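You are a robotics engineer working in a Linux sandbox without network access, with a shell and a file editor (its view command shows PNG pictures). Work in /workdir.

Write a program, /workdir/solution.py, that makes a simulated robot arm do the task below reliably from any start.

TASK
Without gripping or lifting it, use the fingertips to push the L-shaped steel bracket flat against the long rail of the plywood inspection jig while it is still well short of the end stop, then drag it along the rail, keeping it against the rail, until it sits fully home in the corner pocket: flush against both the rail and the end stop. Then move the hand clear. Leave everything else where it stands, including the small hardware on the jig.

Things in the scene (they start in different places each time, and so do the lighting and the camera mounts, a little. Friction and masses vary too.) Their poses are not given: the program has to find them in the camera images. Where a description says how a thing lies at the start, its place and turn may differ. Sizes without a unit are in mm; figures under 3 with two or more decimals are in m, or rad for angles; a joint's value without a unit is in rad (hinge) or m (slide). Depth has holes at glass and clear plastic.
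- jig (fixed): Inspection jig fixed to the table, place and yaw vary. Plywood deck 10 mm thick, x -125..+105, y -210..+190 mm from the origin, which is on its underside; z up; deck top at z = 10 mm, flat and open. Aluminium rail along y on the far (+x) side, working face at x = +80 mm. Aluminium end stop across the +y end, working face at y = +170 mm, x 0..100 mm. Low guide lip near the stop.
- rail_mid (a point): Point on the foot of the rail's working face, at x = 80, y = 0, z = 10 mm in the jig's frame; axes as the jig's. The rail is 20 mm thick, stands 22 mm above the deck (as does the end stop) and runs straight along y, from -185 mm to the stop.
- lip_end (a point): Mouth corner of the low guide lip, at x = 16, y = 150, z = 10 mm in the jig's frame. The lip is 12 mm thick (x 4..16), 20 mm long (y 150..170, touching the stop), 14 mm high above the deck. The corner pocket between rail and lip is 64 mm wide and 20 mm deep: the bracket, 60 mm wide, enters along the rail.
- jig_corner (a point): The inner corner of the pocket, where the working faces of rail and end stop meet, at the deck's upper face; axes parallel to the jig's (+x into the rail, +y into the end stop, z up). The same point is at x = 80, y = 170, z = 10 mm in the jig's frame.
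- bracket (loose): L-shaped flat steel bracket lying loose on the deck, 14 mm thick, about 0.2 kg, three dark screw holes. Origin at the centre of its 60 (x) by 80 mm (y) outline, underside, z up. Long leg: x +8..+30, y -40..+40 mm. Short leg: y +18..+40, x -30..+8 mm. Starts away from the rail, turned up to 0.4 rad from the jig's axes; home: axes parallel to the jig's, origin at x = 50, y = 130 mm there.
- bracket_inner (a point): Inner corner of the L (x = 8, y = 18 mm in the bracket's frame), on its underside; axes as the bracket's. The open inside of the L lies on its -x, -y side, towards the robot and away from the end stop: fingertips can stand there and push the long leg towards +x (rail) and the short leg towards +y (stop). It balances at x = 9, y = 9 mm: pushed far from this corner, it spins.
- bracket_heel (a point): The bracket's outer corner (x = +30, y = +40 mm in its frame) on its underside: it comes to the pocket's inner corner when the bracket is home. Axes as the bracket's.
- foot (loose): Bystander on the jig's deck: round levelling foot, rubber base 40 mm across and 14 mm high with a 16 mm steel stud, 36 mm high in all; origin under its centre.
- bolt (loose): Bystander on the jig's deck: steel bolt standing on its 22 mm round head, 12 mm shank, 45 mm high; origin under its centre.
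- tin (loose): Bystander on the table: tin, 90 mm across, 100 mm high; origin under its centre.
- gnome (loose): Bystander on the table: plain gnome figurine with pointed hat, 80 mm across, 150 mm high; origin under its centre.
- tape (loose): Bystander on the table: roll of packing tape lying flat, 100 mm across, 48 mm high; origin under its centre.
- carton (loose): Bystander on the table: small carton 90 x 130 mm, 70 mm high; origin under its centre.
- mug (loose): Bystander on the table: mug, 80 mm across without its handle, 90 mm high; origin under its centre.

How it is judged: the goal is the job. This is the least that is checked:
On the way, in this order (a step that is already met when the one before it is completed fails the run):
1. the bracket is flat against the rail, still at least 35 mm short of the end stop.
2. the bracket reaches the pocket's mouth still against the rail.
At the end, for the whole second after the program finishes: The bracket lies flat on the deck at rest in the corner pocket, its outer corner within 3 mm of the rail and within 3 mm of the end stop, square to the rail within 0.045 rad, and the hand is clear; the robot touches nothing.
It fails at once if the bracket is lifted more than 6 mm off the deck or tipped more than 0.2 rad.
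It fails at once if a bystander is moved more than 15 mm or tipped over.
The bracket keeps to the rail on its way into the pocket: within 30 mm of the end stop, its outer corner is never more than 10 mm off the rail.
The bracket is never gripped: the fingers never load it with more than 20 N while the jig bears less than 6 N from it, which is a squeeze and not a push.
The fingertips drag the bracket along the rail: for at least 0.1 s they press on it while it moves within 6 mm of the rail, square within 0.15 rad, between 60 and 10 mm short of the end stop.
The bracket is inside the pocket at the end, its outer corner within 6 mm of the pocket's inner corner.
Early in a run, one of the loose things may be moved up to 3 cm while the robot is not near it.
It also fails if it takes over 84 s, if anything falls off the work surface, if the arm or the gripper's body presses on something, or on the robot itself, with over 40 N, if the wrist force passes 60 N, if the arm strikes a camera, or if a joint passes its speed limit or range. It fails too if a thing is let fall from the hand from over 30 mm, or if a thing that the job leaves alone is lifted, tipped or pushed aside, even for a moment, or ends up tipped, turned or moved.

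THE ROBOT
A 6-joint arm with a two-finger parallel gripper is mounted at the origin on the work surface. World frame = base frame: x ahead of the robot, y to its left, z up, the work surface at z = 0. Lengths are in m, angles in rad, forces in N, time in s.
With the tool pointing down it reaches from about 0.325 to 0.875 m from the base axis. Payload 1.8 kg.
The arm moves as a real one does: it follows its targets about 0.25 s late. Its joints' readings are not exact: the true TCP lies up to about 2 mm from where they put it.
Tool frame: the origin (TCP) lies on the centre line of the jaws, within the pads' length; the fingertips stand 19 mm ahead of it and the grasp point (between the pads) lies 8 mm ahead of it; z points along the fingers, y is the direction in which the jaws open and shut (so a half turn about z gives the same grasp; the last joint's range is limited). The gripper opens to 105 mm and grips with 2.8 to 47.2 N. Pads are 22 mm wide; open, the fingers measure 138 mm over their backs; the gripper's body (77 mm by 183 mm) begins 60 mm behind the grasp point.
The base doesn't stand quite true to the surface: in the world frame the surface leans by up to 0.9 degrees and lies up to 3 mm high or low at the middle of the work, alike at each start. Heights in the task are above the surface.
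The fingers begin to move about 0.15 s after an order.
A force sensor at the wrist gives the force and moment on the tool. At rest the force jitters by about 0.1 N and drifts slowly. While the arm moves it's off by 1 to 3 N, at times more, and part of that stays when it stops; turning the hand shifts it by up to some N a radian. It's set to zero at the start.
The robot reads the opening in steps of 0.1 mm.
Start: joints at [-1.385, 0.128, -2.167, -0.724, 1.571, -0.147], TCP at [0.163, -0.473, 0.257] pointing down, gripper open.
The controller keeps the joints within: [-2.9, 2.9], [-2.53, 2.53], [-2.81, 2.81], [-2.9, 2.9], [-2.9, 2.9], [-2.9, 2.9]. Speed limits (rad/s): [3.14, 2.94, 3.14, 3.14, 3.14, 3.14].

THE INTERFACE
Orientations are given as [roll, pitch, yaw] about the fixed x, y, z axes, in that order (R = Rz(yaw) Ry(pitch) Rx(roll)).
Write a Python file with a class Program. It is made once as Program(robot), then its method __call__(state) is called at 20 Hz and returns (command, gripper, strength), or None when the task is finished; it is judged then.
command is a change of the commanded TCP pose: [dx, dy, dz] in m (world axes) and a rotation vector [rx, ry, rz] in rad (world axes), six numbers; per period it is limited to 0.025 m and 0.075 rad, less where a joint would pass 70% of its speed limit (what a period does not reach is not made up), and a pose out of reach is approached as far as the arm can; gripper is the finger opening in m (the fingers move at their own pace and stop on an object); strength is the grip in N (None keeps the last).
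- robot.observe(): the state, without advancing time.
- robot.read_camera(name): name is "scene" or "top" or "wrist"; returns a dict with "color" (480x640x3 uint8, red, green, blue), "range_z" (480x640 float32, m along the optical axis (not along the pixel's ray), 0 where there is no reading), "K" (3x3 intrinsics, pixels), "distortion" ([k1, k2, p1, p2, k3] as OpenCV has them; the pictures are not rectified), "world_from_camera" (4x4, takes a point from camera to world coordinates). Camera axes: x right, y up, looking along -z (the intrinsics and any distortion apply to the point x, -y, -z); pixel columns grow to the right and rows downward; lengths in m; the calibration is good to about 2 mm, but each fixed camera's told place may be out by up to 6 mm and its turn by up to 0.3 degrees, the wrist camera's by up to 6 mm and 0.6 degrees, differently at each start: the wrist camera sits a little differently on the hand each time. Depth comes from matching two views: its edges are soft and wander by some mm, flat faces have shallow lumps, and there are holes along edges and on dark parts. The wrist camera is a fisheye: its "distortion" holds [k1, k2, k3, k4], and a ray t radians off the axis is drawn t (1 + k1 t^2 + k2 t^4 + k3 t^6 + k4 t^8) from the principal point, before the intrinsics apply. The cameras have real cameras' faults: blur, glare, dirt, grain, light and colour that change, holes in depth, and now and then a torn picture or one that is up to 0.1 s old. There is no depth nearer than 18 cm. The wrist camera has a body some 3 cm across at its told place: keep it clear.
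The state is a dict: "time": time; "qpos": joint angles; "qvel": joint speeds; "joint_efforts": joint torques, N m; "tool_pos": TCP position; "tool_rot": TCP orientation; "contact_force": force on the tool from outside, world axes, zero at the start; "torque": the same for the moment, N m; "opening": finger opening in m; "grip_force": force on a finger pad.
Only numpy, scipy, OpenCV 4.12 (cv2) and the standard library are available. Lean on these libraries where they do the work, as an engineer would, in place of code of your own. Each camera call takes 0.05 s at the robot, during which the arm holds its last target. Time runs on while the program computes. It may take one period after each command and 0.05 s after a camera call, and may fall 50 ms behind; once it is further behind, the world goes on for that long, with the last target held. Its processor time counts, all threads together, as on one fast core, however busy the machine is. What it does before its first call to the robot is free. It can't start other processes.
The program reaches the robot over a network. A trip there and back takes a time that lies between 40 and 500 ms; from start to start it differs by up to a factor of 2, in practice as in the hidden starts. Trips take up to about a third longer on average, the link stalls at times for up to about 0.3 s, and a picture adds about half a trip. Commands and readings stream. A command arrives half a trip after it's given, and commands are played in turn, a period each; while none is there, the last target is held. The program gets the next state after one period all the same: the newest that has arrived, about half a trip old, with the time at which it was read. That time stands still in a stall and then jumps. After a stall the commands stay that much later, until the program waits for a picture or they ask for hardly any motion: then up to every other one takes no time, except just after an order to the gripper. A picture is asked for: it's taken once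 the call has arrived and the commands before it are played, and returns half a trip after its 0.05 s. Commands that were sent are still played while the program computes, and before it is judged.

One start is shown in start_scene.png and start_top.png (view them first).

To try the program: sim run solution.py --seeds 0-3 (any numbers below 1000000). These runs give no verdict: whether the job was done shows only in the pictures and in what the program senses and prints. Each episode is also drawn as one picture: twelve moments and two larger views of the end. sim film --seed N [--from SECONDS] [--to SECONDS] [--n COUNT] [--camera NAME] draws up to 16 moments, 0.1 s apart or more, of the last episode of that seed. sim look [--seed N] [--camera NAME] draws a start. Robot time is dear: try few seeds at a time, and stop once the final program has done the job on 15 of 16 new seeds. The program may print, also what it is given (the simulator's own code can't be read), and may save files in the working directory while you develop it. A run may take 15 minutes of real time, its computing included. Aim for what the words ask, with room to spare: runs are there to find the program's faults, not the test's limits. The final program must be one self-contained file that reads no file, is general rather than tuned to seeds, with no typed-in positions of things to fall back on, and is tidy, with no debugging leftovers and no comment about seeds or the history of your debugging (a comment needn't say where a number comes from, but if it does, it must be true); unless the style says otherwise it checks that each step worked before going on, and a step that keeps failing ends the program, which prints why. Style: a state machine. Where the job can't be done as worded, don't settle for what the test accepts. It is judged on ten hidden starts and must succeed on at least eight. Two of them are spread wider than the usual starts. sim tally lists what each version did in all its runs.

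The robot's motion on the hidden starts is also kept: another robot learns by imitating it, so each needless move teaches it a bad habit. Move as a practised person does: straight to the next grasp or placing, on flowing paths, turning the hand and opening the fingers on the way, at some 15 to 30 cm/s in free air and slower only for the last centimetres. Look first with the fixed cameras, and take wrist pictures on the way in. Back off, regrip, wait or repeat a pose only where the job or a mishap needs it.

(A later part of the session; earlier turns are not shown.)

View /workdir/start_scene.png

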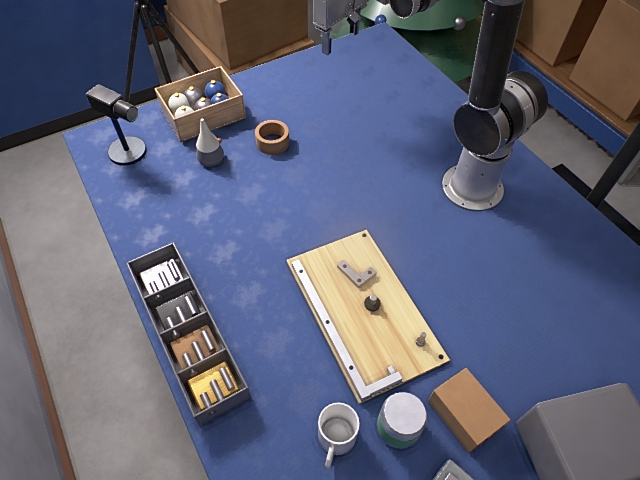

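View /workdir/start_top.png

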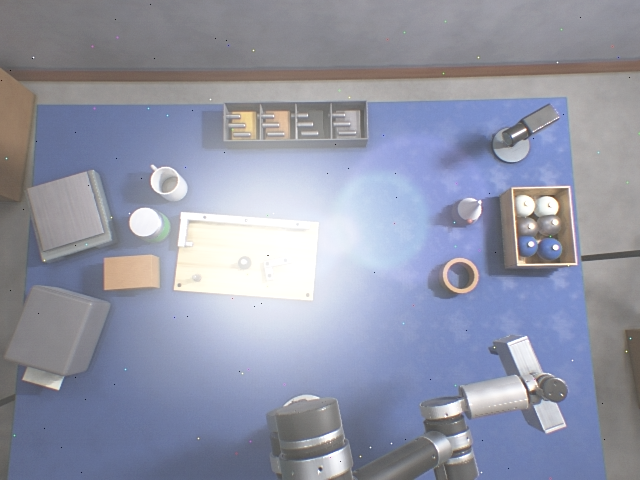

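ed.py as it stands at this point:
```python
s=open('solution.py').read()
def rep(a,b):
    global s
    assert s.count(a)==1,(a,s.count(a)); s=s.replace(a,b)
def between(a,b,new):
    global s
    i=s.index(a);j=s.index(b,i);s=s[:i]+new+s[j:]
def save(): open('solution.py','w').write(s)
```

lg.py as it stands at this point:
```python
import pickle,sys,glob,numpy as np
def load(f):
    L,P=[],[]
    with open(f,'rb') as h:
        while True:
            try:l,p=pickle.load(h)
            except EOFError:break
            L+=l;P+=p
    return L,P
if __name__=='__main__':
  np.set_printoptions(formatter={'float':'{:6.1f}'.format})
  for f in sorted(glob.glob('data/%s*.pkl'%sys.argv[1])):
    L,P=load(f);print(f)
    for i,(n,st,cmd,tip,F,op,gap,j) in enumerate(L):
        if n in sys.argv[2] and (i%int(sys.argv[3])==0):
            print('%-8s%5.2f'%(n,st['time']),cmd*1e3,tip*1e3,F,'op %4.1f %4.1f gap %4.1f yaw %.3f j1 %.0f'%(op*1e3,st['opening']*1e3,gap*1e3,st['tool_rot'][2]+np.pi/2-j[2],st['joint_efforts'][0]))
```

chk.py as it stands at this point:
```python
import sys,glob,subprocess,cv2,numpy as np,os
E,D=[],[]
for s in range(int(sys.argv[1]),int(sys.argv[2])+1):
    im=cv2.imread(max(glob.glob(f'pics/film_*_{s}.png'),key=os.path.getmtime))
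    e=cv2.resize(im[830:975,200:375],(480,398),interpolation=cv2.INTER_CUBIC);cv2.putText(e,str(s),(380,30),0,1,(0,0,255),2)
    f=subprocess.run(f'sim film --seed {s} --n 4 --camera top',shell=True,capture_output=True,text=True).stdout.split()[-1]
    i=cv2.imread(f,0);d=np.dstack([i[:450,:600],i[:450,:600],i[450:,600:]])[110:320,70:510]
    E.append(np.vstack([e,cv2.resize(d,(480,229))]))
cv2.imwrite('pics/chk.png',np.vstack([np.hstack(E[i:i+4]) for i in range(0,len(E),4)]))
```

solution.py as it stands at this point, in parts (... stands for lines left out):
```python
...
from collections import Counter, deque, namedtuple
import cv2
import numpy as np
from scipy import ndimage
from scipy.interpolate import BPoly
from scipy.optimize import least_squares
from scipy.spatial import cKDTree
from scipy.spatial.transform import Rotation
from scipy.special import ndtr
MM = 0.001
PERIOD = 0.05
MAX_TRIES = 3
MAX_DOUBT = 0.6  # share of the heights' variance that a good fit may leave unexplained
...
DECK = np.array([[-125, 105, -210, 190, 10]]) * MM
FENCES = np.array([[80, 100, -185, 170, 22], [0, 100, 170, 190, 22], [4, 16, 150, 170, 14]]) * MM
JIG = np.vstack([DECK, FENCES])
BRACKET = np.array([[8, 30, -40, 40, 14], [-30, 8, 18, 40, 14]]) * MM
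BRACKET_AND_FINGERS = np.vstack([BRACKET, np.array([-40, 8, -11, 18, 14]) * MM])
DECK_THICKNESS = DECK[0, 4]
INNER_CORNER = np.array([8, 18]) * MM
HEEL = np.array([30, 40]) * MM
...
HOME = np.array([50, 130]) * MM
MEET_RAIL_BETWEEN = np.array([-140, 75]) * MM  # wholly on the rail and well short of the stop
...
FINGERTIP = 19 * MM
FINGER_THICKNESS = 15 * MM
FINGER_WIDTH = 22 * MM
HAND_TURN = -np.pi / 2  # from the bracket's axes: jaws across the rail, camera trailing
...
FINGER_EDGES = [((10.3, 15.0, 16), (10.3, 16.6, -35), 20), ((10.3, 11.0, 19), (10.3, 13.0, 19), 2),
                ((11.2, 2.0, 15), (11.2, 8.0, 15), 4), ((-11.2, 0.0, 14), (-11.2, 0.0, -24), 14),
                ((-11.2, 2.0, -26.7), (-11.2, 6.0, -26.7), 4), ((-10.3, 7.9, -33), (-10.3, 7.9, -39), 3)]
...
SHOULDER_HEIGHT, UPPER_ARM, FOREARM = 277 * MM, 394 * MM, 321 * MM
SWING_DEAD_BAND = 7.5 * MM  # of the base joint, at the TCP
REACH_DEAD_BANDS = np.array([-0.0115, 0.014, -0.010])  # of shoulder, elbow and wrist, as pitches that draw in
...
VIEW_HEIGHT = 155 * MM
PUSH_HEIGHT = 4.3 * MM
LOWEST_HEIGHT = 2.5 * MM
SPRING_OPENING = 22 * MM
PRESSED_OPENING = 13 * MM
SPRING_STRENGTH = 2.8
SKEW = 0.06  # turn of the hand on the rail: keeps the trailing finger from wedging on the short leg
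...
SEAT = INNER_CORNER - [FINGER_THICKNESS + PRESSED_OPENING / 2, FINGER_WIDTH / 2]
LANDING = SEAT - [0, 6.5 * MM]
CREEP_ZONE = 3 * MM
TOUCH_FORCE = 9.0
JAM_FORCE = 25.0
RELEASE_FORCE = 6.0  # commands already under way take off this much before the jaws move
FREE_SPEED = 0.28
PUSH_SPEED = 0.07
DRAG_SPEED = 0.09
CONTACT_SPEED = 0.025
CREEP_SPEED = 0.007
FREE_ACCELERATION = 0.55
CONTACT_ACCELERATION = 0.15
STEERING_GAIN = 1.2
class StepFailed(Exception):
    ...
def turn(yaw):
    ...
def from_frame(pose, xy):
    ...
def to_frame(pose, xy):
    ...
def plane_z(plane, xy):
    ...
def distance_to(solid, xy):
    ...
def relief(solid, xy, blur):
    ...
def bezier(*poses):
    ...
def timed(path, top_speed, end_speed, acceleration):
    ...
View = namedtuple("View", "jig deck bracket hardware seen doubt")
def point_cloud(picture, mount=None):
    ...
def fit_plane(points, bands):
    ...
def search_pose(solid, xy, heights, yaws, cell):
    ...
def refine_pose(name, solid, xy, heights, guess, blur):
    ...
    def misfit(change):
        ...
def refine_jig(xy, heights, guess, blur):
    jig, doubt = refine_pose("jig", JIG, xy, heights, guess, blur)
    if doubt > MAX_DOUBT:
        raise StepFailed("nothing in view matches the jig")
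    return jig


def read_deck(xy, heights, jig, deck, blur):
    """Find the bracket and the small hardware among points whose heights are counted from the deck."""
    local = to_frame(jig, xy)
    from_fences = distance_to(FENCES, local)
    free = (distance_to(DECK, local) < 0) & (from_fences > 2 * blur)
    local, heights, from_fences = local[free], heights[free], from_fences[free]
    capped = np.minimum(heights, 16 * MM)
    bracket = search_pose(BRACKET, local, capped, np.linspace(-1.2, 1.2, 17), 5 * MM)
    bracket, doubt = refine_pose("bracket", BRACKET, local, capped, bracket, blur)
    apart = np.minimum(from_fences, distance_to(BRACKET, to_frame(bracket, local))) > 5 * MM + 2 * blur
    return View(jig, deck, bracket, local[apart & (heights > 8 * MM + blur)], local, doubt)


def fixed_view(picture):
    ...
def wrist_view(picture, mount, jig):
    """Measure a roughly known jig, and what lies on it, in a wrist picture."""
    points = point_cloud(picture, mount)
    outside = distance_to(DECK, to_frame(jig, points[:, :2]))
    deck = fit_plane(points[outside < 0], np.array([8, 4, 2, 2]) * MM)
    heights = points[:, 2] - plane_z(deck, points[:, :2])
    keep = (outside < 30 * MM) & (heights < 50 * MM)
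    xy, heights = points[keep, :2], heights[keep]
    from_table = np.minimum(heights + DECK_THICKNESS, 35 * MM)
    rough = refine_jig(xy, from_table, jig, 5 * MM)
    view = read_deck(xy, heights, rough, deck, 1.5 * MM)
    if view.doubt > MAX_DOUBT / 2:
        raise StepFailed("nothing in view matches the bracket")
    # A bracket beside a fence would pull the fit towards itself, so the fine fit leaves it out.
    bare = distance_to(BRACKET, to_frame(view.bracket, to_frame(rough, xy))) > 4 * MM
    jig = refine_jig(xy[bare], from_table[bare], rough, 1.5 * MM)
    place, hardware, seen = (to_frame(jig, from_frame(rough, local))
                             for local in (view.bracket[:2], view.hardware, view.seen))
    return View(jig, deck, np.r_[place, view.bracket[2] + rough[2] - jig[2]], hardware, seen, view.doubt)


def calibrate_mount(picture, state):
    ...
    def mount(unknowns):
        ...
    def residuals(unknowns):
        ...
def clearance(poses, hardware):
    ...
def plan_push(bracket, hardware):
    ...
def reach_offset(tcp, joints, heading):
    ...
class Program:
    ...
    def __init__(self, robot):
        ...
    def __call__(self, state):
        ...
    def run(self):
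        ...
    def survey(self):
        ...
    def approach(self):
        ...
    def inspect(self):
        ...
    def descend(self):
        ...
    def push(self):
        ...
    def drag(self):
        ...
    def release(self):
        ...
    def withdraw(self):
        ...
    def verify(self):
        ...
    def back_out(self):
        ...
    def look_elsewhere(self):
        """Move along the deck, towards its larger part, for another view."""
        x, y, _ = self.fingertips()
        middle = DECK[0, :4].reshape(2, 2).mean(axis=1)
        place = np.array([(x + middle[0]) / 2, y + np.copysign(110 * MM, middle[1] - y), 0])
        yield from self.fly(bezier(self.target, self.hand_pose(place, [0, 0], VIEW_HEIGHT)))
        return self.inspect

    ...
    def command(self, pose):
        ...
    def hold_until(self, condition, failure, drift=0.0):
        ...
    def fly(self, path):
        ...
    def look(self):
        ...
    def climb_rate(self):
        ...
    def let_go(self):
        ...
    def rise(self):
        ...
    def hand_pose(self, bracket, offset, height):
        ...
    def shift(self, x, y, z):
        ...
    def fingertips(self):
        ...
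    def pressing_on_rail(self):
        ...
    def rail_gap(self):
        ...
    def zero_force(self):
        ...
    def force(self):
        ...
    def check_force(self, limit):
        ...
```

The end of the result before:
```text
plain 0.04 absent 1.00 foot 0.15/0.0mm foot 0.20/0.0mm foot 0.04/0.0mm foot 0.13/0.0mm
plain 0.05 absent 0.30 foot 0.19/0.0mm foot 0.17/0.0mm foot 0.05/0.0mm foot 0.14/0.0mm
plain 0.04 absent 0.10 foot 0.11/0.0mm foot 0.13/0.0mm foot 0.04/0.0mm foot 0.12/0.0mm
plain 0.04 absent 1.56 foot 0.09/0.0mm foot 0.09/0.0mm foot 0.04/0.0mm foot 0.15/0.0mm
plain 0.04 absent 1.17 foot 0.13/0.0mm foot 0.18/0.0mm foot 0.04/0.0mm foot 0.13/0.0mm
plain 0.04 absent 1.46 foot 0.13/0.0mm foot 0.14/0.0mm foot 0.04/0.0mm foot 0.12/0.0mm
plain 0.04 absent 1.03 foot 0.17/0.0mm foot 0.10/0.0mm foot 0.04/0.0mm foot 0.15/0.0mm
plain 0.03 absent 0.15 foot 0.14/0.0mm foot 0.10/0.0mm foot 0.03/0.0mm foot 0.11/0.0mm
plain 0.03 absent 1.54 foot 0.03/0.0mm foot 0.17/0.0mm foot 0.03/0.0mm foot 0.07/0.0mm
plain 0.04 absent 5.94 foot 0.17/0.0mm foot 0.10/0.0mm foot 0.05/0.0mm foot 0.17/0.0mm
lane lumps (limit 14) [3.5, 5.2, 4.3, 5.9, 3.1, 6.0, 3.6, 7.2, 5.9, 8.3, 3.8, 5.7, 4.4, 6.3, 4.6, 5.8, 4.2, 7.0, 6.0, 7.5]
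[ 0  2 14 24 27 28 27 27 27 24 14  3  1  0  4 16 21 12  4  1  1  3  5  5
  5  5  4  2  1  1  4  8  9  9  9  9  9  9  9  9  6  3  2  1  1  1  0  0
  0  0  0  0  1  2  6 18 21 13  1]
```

```bash
cd /workdir; python3 - <<'E'
from ed import *
rep("    if view.doubt > MAX_DOUBT / 2:\n","    if view.doubt > MAX_DOUBT / 2 or share_seen(BRACKET, to_frame(view.bracket, view.seen)) < 0.5:\n")
rep("def read_deck",'''def share_seen(solid, xy):
    """The share of a solid's area on which there are measured points."""
    samples = np.vstack([np.mgrid[x0 + MM:x1:4 * MM, y0 + MM:y1:4 * MM].reshape(2, -1).T
                         for x0, x1, y0, y1, _ in solid])
    return np.mean(cKDTree(xy[distance_to(solid, xy) < 0]).query(samples)[0] < 2 * MM)


def read_deck''')
between('        """Move along the deck, towards',"        yield from self.fly(bezier(self.target, self.hand_pose(place",'''        """Go to view the farther half of the deck. The camera sees mostly what is behind the fingers."""
        middle = DECK[0, :4].reshape(2, 2).mean(axis=1)
        along = max(middle[1] + np.array([-25, 105]) * MM, key=lambda y: abs(y - self.fingertips()[1]))
        place = np.array([middle[0], along, 0])
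''')
save()
from lg import *
import solution as S
rd=S.read_deck
for f in {g[7:]:g for g in glob.glob('data/[abcdf]_*')}.values():
    L,P=load(f);m=S.calibrate_mount(P[0][1],P[0][2]);S.read_deck=rd
    V=[S.wrist_view(c,m,L[0][7]) for _,c,_ in P[3:]];v=V[0]
    print(*['%.2f'%S.share_seen(S.BRACKET,S.to_frame(w.bracket,w.seen)) for w in V],end=' | absent: ')
    S.read_deck=lambda xy,h,*a:rd(xy,np.where(S.distance_to(S.BRACKET,S.to_frame(v.bracket,S.to_frame(v.jig,xy)))<.008,np.random.randn(len(h))*4e-4,h),*a)
    try:S.wrist_view(P[3][1],m,L[0][7]);print('ACCEPTED')
    except S.StepFailed as e:print(e)
E
(cat solution.py; cat <<'E'
_P=Program
class Program(_P):
    def approach(s):
        s.view=s.view._replace(bracket=s.view.bracket*[1,0,1]+[0,-.14,0])
        return (yield from super().approach())
    def descend(s):
        print('found',s.view.bracket); yield s.command(s.target)
E
) > fault.py; sim run fault.py --seeds 16
```

```text
1.00 0.78 | absent: nothing in view matches the bracket
1.00 0.79 | absent: nothing in view matches the bracket
0.99 0.78 | absent: nothing in view matches the bracket
0.99 1.00 0.80 0.81 0.81 | absent: nothing in view matches the bracket
0.99 0.78 | absent: nothing in view matches the bracket
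1.00 0.81 | absent: nothing in view matches the bracket
1.00 0.79 | absent: nothing in view matches the bracket
1.00 0.78 | absent: nothing in view matches the bracket
0.63 1.00 0.82 0.81 0.80 | absent: nothing in view matches the bracket
1.00 0.79 | absent: nothing in view matches the bracket
seed 16: ran (7.77 s, 0.29 s of it while the program computed)
  peaks (forces smoothed over 0.04 s; joint_speed as a share of its limit): {'wrist_N': 0.73, 'joint_speed': 0.21}
  printed:
    inspect failed: nothing in view matches the bracket
    found [-0.04499412  0.05482798  0.23159798]
seed 16 drawn, picture: /workdir/pics/film_33_16.png
1 run
```

```bash
cd /workdir; awk 'length>120' solution.py; sim run solution.py --seeds 200-207 | grep -v 'drawn\|printed:' | sed 's/peaks.*limit)://'; python3 chk.py 200 207
```

View /workdir/pics/chk.png

```text
seed 200: ran (17.23 s, 0.26 s of it while the program computed)
   {'wrist_N': 17.92, 'joint_speed': 0.28}
    the bracket is home: 0.8 mm from the rail, -0.5 mm from the stop, turned 0.008 rad
seed 201: ran (18.65 s, 0.26 s of it while the program computed)
   {'wrist_N': 19.93, 'joint_speed': 0.27}
    the bracket is home: -0.0 mm from the rail, 0.5 mm from the stop, turned -0.005 rad
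seed 202: ran (16.23 s, 0.27 s of it while the program computed)
   {'wrist_N': 19.71, 'joint_speed': 0.35}
    the bracket is home: 0.1 mm from the rail, 1.3 mm from the stop, turned -0.002 rad
seed 203: ran (17.47 s, 0.2 s of it while the program computed)
   {'wrist_N': 20.27, 'joint_speed': 0.33}
    the bracket is home: 0.3 mm from the rail, 1.6 mm from the stop, turned -0.004 rad
seed 204: ran (18.48 s, 0.26 s of it while the program computed)
   {'wrist_N': 21.78, 'joint_speed': 0.37}
    the bracket is home: -0.6 mm from the rail, 1.3 mm from the stop, turned -0.005 rad
seed 205: ran (17.9 s, 0.27 s of it while the program computed)
   {'wrist_N': 19.73, 'joint_speed': 0.38}
    the bracket is home: 0.7 mm from the rail, -0.5 mm from the stop, turned 0.010 rad
seed 206: ran (17.2 s, 0.3 s of it while the program computed)
   {'wrist_N': 19.12, 'joint_speed': 0.24}
    the bracket is home: -0.2 mm from the rail, 0.6 mm from the stop, turned -0.007 rad
seed 207: ran (16.78 s, 0.28 s of it while the program computed)
   {'wrist_N': 17.4, 'joint_speed': 0.38}
    the bracket is home: -0.2 mm from the rail, 0.7 mm from the stop, turned -0.007 rad
8 run
```

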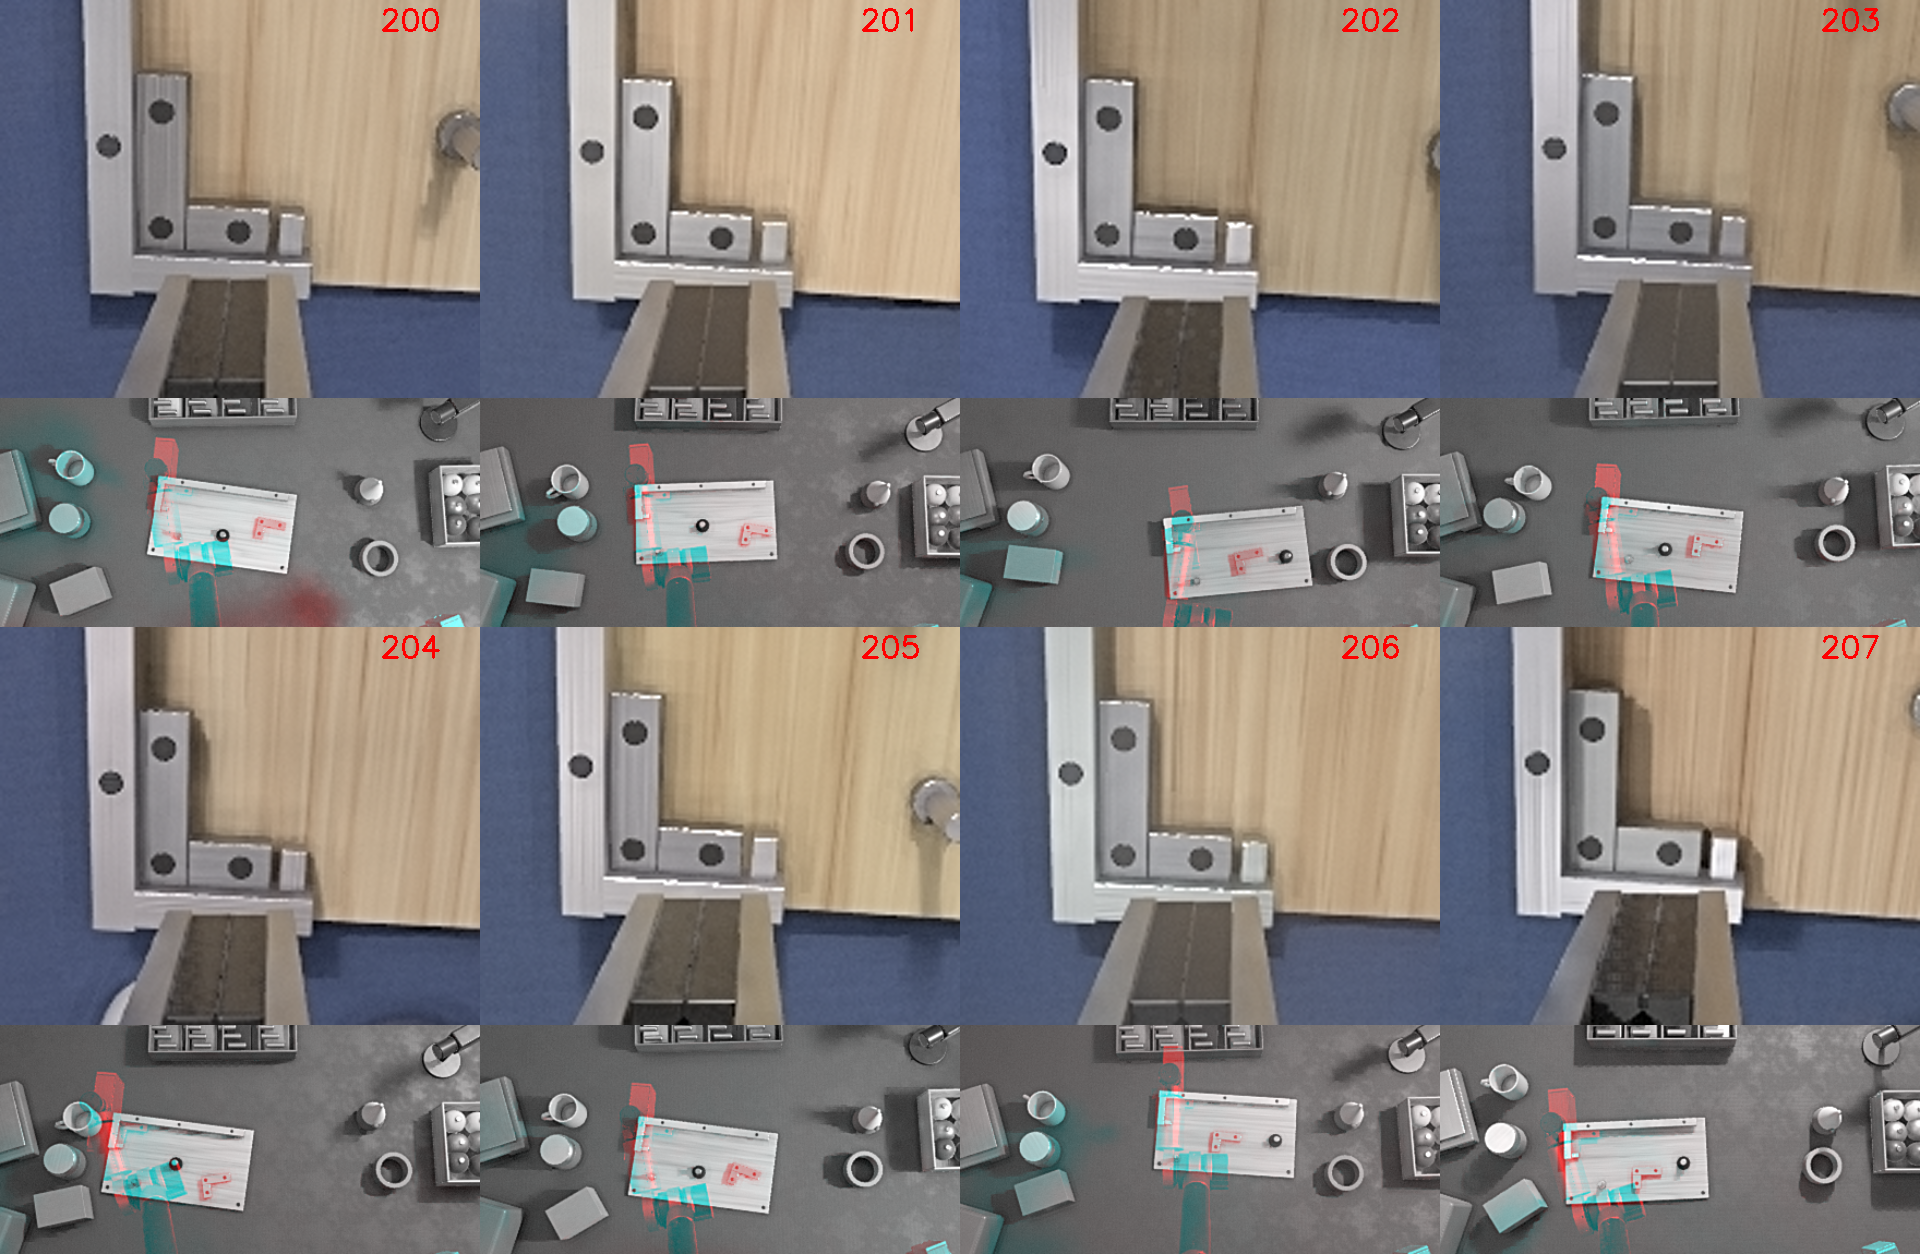

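```bash
cd /workdir; sim run solution.py --seeds 208-215 | grep -v 'drawn\|printed:' | sed 's/peaks.*limit)://'; python3 chk.py 208 215; sim tally
```

View /workdir/pics/chk.png

```text
seed 208: ran (18.09 s, 0.28 s of it while the program computed)
   {'wrist_N': 22.12, 'joint_speed': 0.28}
    the bracket is home: 0.1 mm from the rail, 1.0 mm from the stop, turned -0.003 rad
seed 209: ran (17.08 s, 0.27 s of it while the program computed)
   {'wrist_N': 22.48, 'joint_speed': 0.34}
    the bracket is home: -0.0 mm from the rail, 1.7 mm from the stop, turned -0.007 rad
seed 210: ran (14.04 s, 0.3 s of it while the program computed)
   {'wrist_N': 16.86, 'joint_speed': 0.29}
    the bracket is home: 0.7 mm from the rail, 1.6 mm from the stop, turned 0.004 rad
seed 211: ran (17.14 s, 0.28 s of it while the program computed)
   {'wrist_N': 19.05, 'joint_speed': 0.21}
    the bracket is home: 0.4 mm from the rail, 1.1 mm from the stop, turned 0.006 rad
seed 212: ran (18.14 s, 0.28 s of it while the program computed)
   {'wrist_N': 16.69, 'joint_speed': 0.2}
    the bracket is home: 0.1 mm from the rail, 0.4 mm from the stop, turned 0.014 rad
seed 213: ran (17.3 s, 0.27 s of it while the program computed)
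   {'wrist_N': 16.3, 'joint_speed': 0.29}
    the bracket is home: 1.2 mm from the rail, 0.3 mm from the stop, turned 0.021 rad
seed 214: ran (15.27 s, 0.25 s of it while the program computed)
   {'wrist_N': 20.6, 'joint_speed': 0.31}
    the bracket is home: 0.6 mm from the rail, 0.1 mm from the stop, turned 0.012 rad
seed 215: ran (17.65 s, 0.27 s of it while the program computed)
   {'wrist_N': 17.73, 'joint_speed': 0.21}
    the bracket is home: -0.1 mm from the rail, 0.6 mm from the stop, turned 0.005 rad
8 run
version 1, probe0.py: 4 runs, on seeds 0-3; peak wrist force 0 N, highest fall 0 mm, largest shift of a thing to be left alone 0 mm
version 2, probe1.py: 2 runs, on seeds 0,2; peak wrist force 60 N, highest fall 0 mm, largest shift of a thing to be left alone 0 mm
version 3, probe1.py: 2 runs, on seeds 0,2; peak wrist force 30 N, highest fall 0 mm, largest shift of a thing to be left alone 0 mm
version 4, dev.py: 2 runs, on seeds 0,8; peak wrist force 36 N, highest fall 0 mm, largest shift of a thing to be left alone 0 mm
version 5, dev.py: 4 runs, on seeds 5,8,10,16; peak wrist force 43 N, highest fall 0 mm, largest shift of a thing to be left alone 0 mm
version 6, dev.py: 4 runs, on seeds 5,8-9,14; peak wrist force 19 N, highest fall 0 mm, largest shift of a thing to be left alone 0 mm
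version 7, dev.py: 4 runs, on seeds 5,8-9,11; peak wrist force 19 N, highest fall 0 mm, largest shift of a thing to be left alone 0 mm
version 8, fault.py: 2 runs, on seeds 7,13; peak wrist force 21 N, highest fall 0 mm, largest shift of a thing to be left alone 0 mm
version 9, solution.py: 8 runs, on seeds 100-107; peak wrist force 22 N, highest fall 0 mm, largest shift of a thing to be left alone 0 mm
version 10, fault.py: 1 runs, on seeds 16; peak wrist force 1 N, highest fall 0 mm, largest shift of a thing to be left alone 0 mm
version 11, solution.py as it stands: 16 runs, on seeds 200-215; peak wrist force 22 N, highest fall 0 mm, largest shift of a thing to be left alone 0 mm
```

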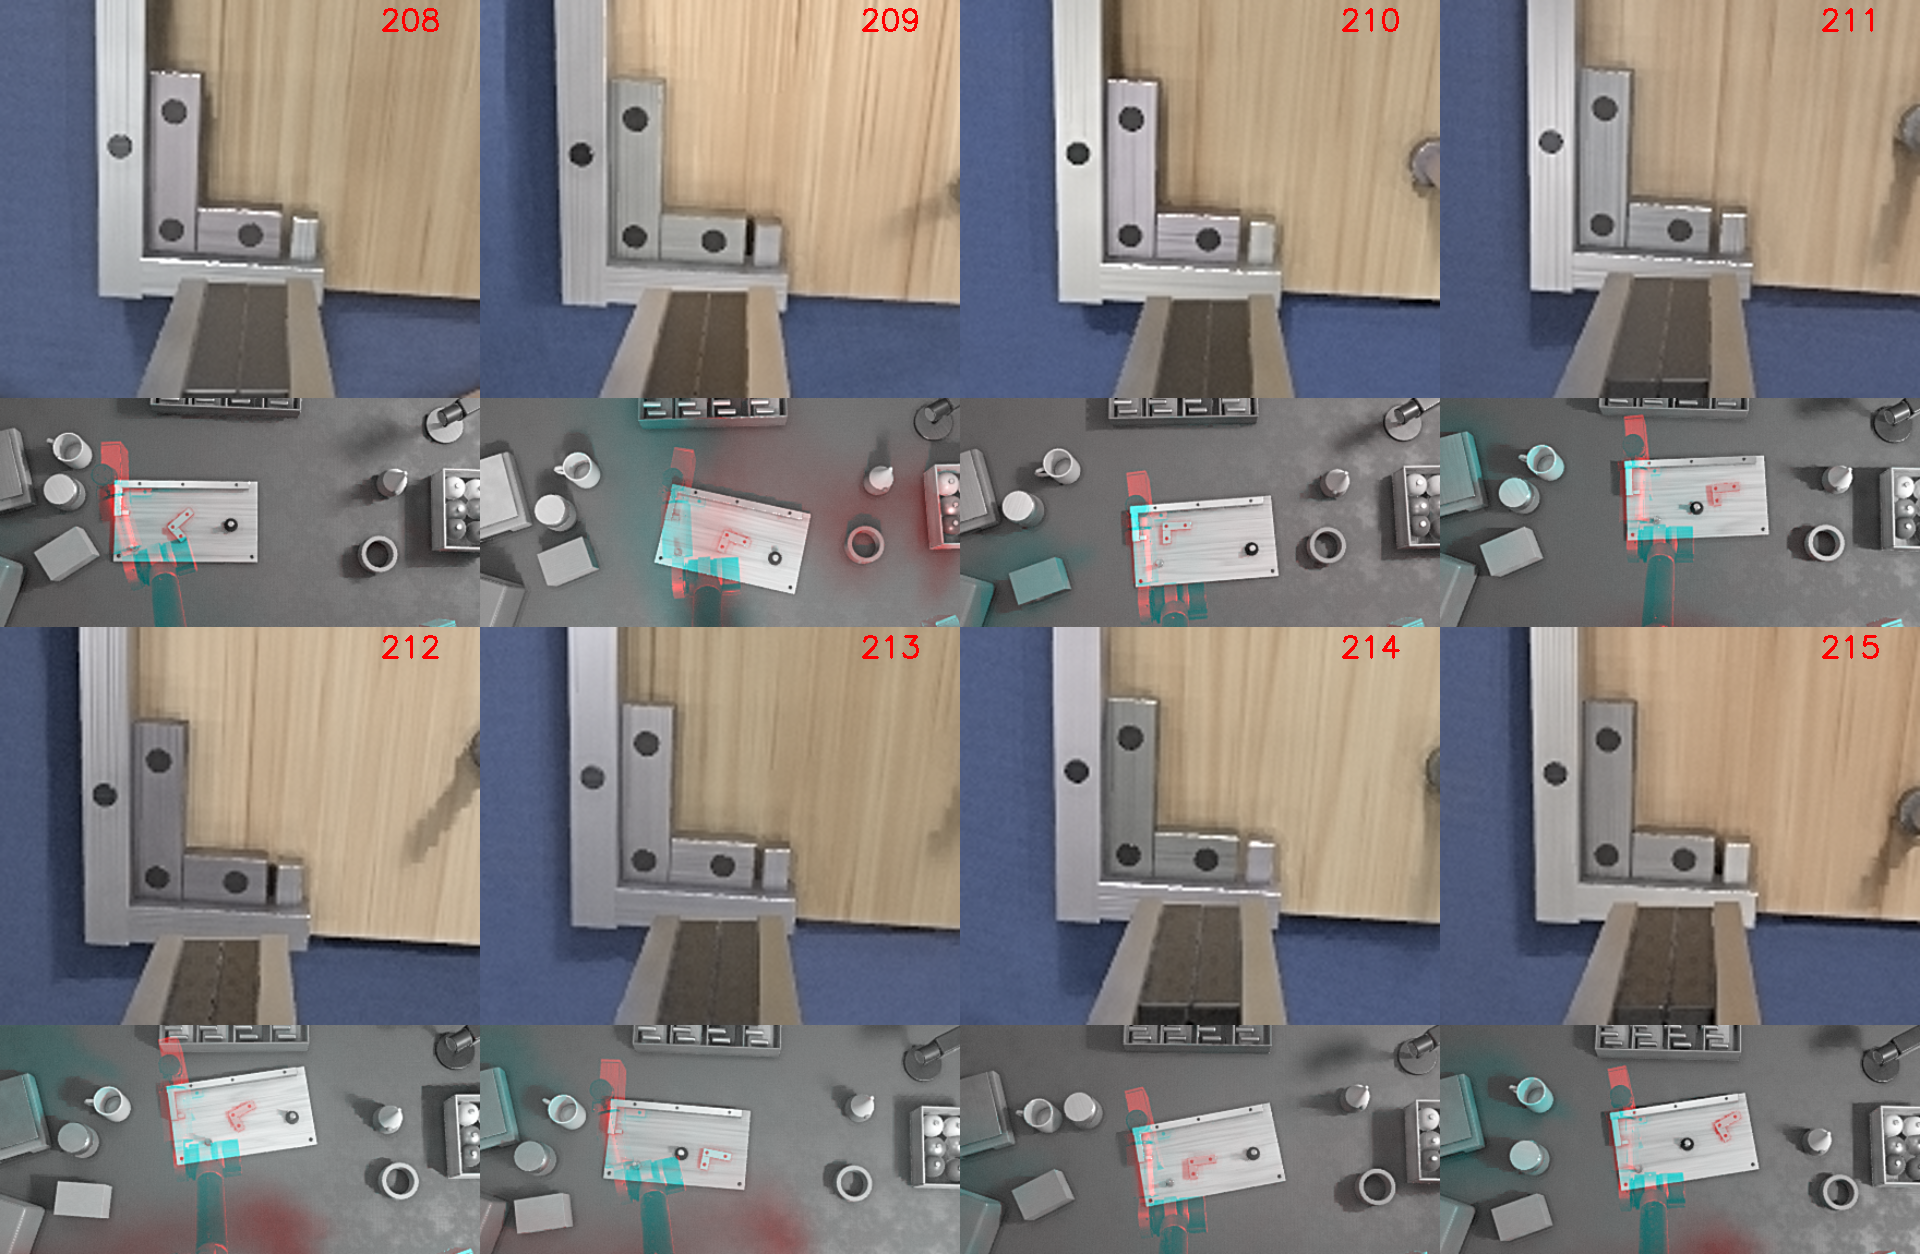

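```bash
cd /workdir; cp $(sim film --seed 210 --from 6 --to 10.4 --n 12 --camera wrist | awk '{print $2}') pics/seq.png; grep -nE 'seed|pickle|open\(|TODO|debug' solution.py; python3 - <<'E'
import re
s=open('solution.py').read()
print('unused:',[n for n in re.findall(r'^(?:\s*def )?([A-Za-z_]+)(?: =|\()',s,re.M) if len(re.findall(r'\b%s\b'%n,s))<2], len(s.splitlines()),'lines')
E
```

View /workdir/pics/seq.png

```text
unused: ['__init__', '__call__'] 614 lines
```

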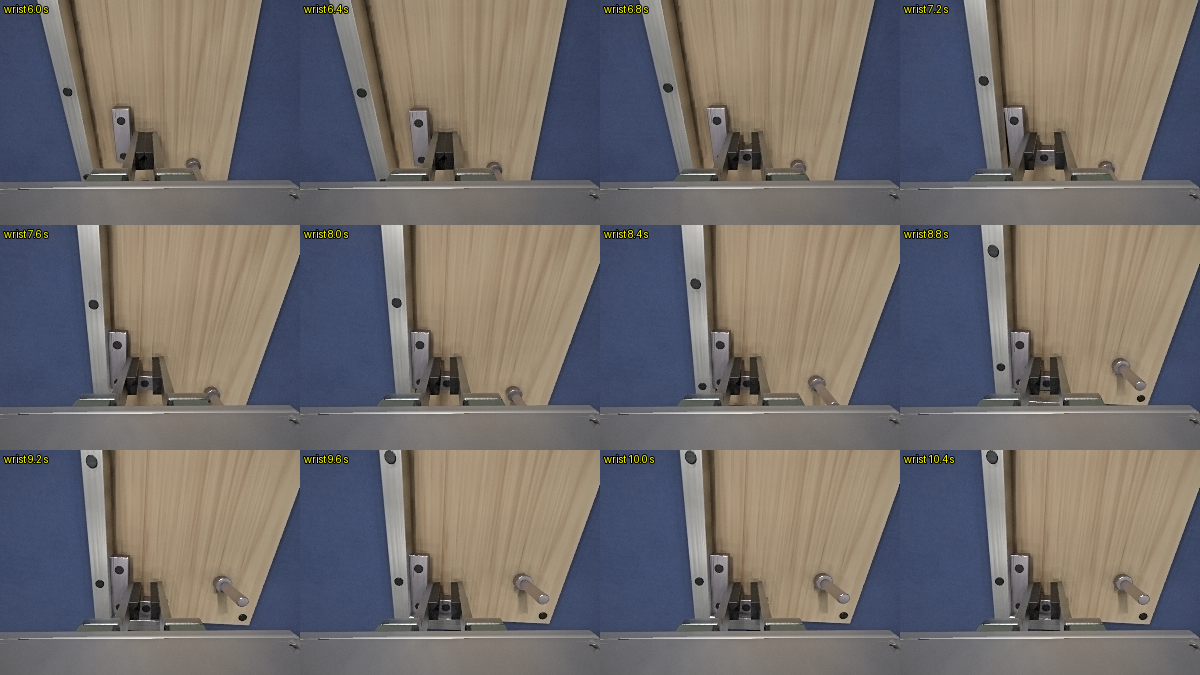

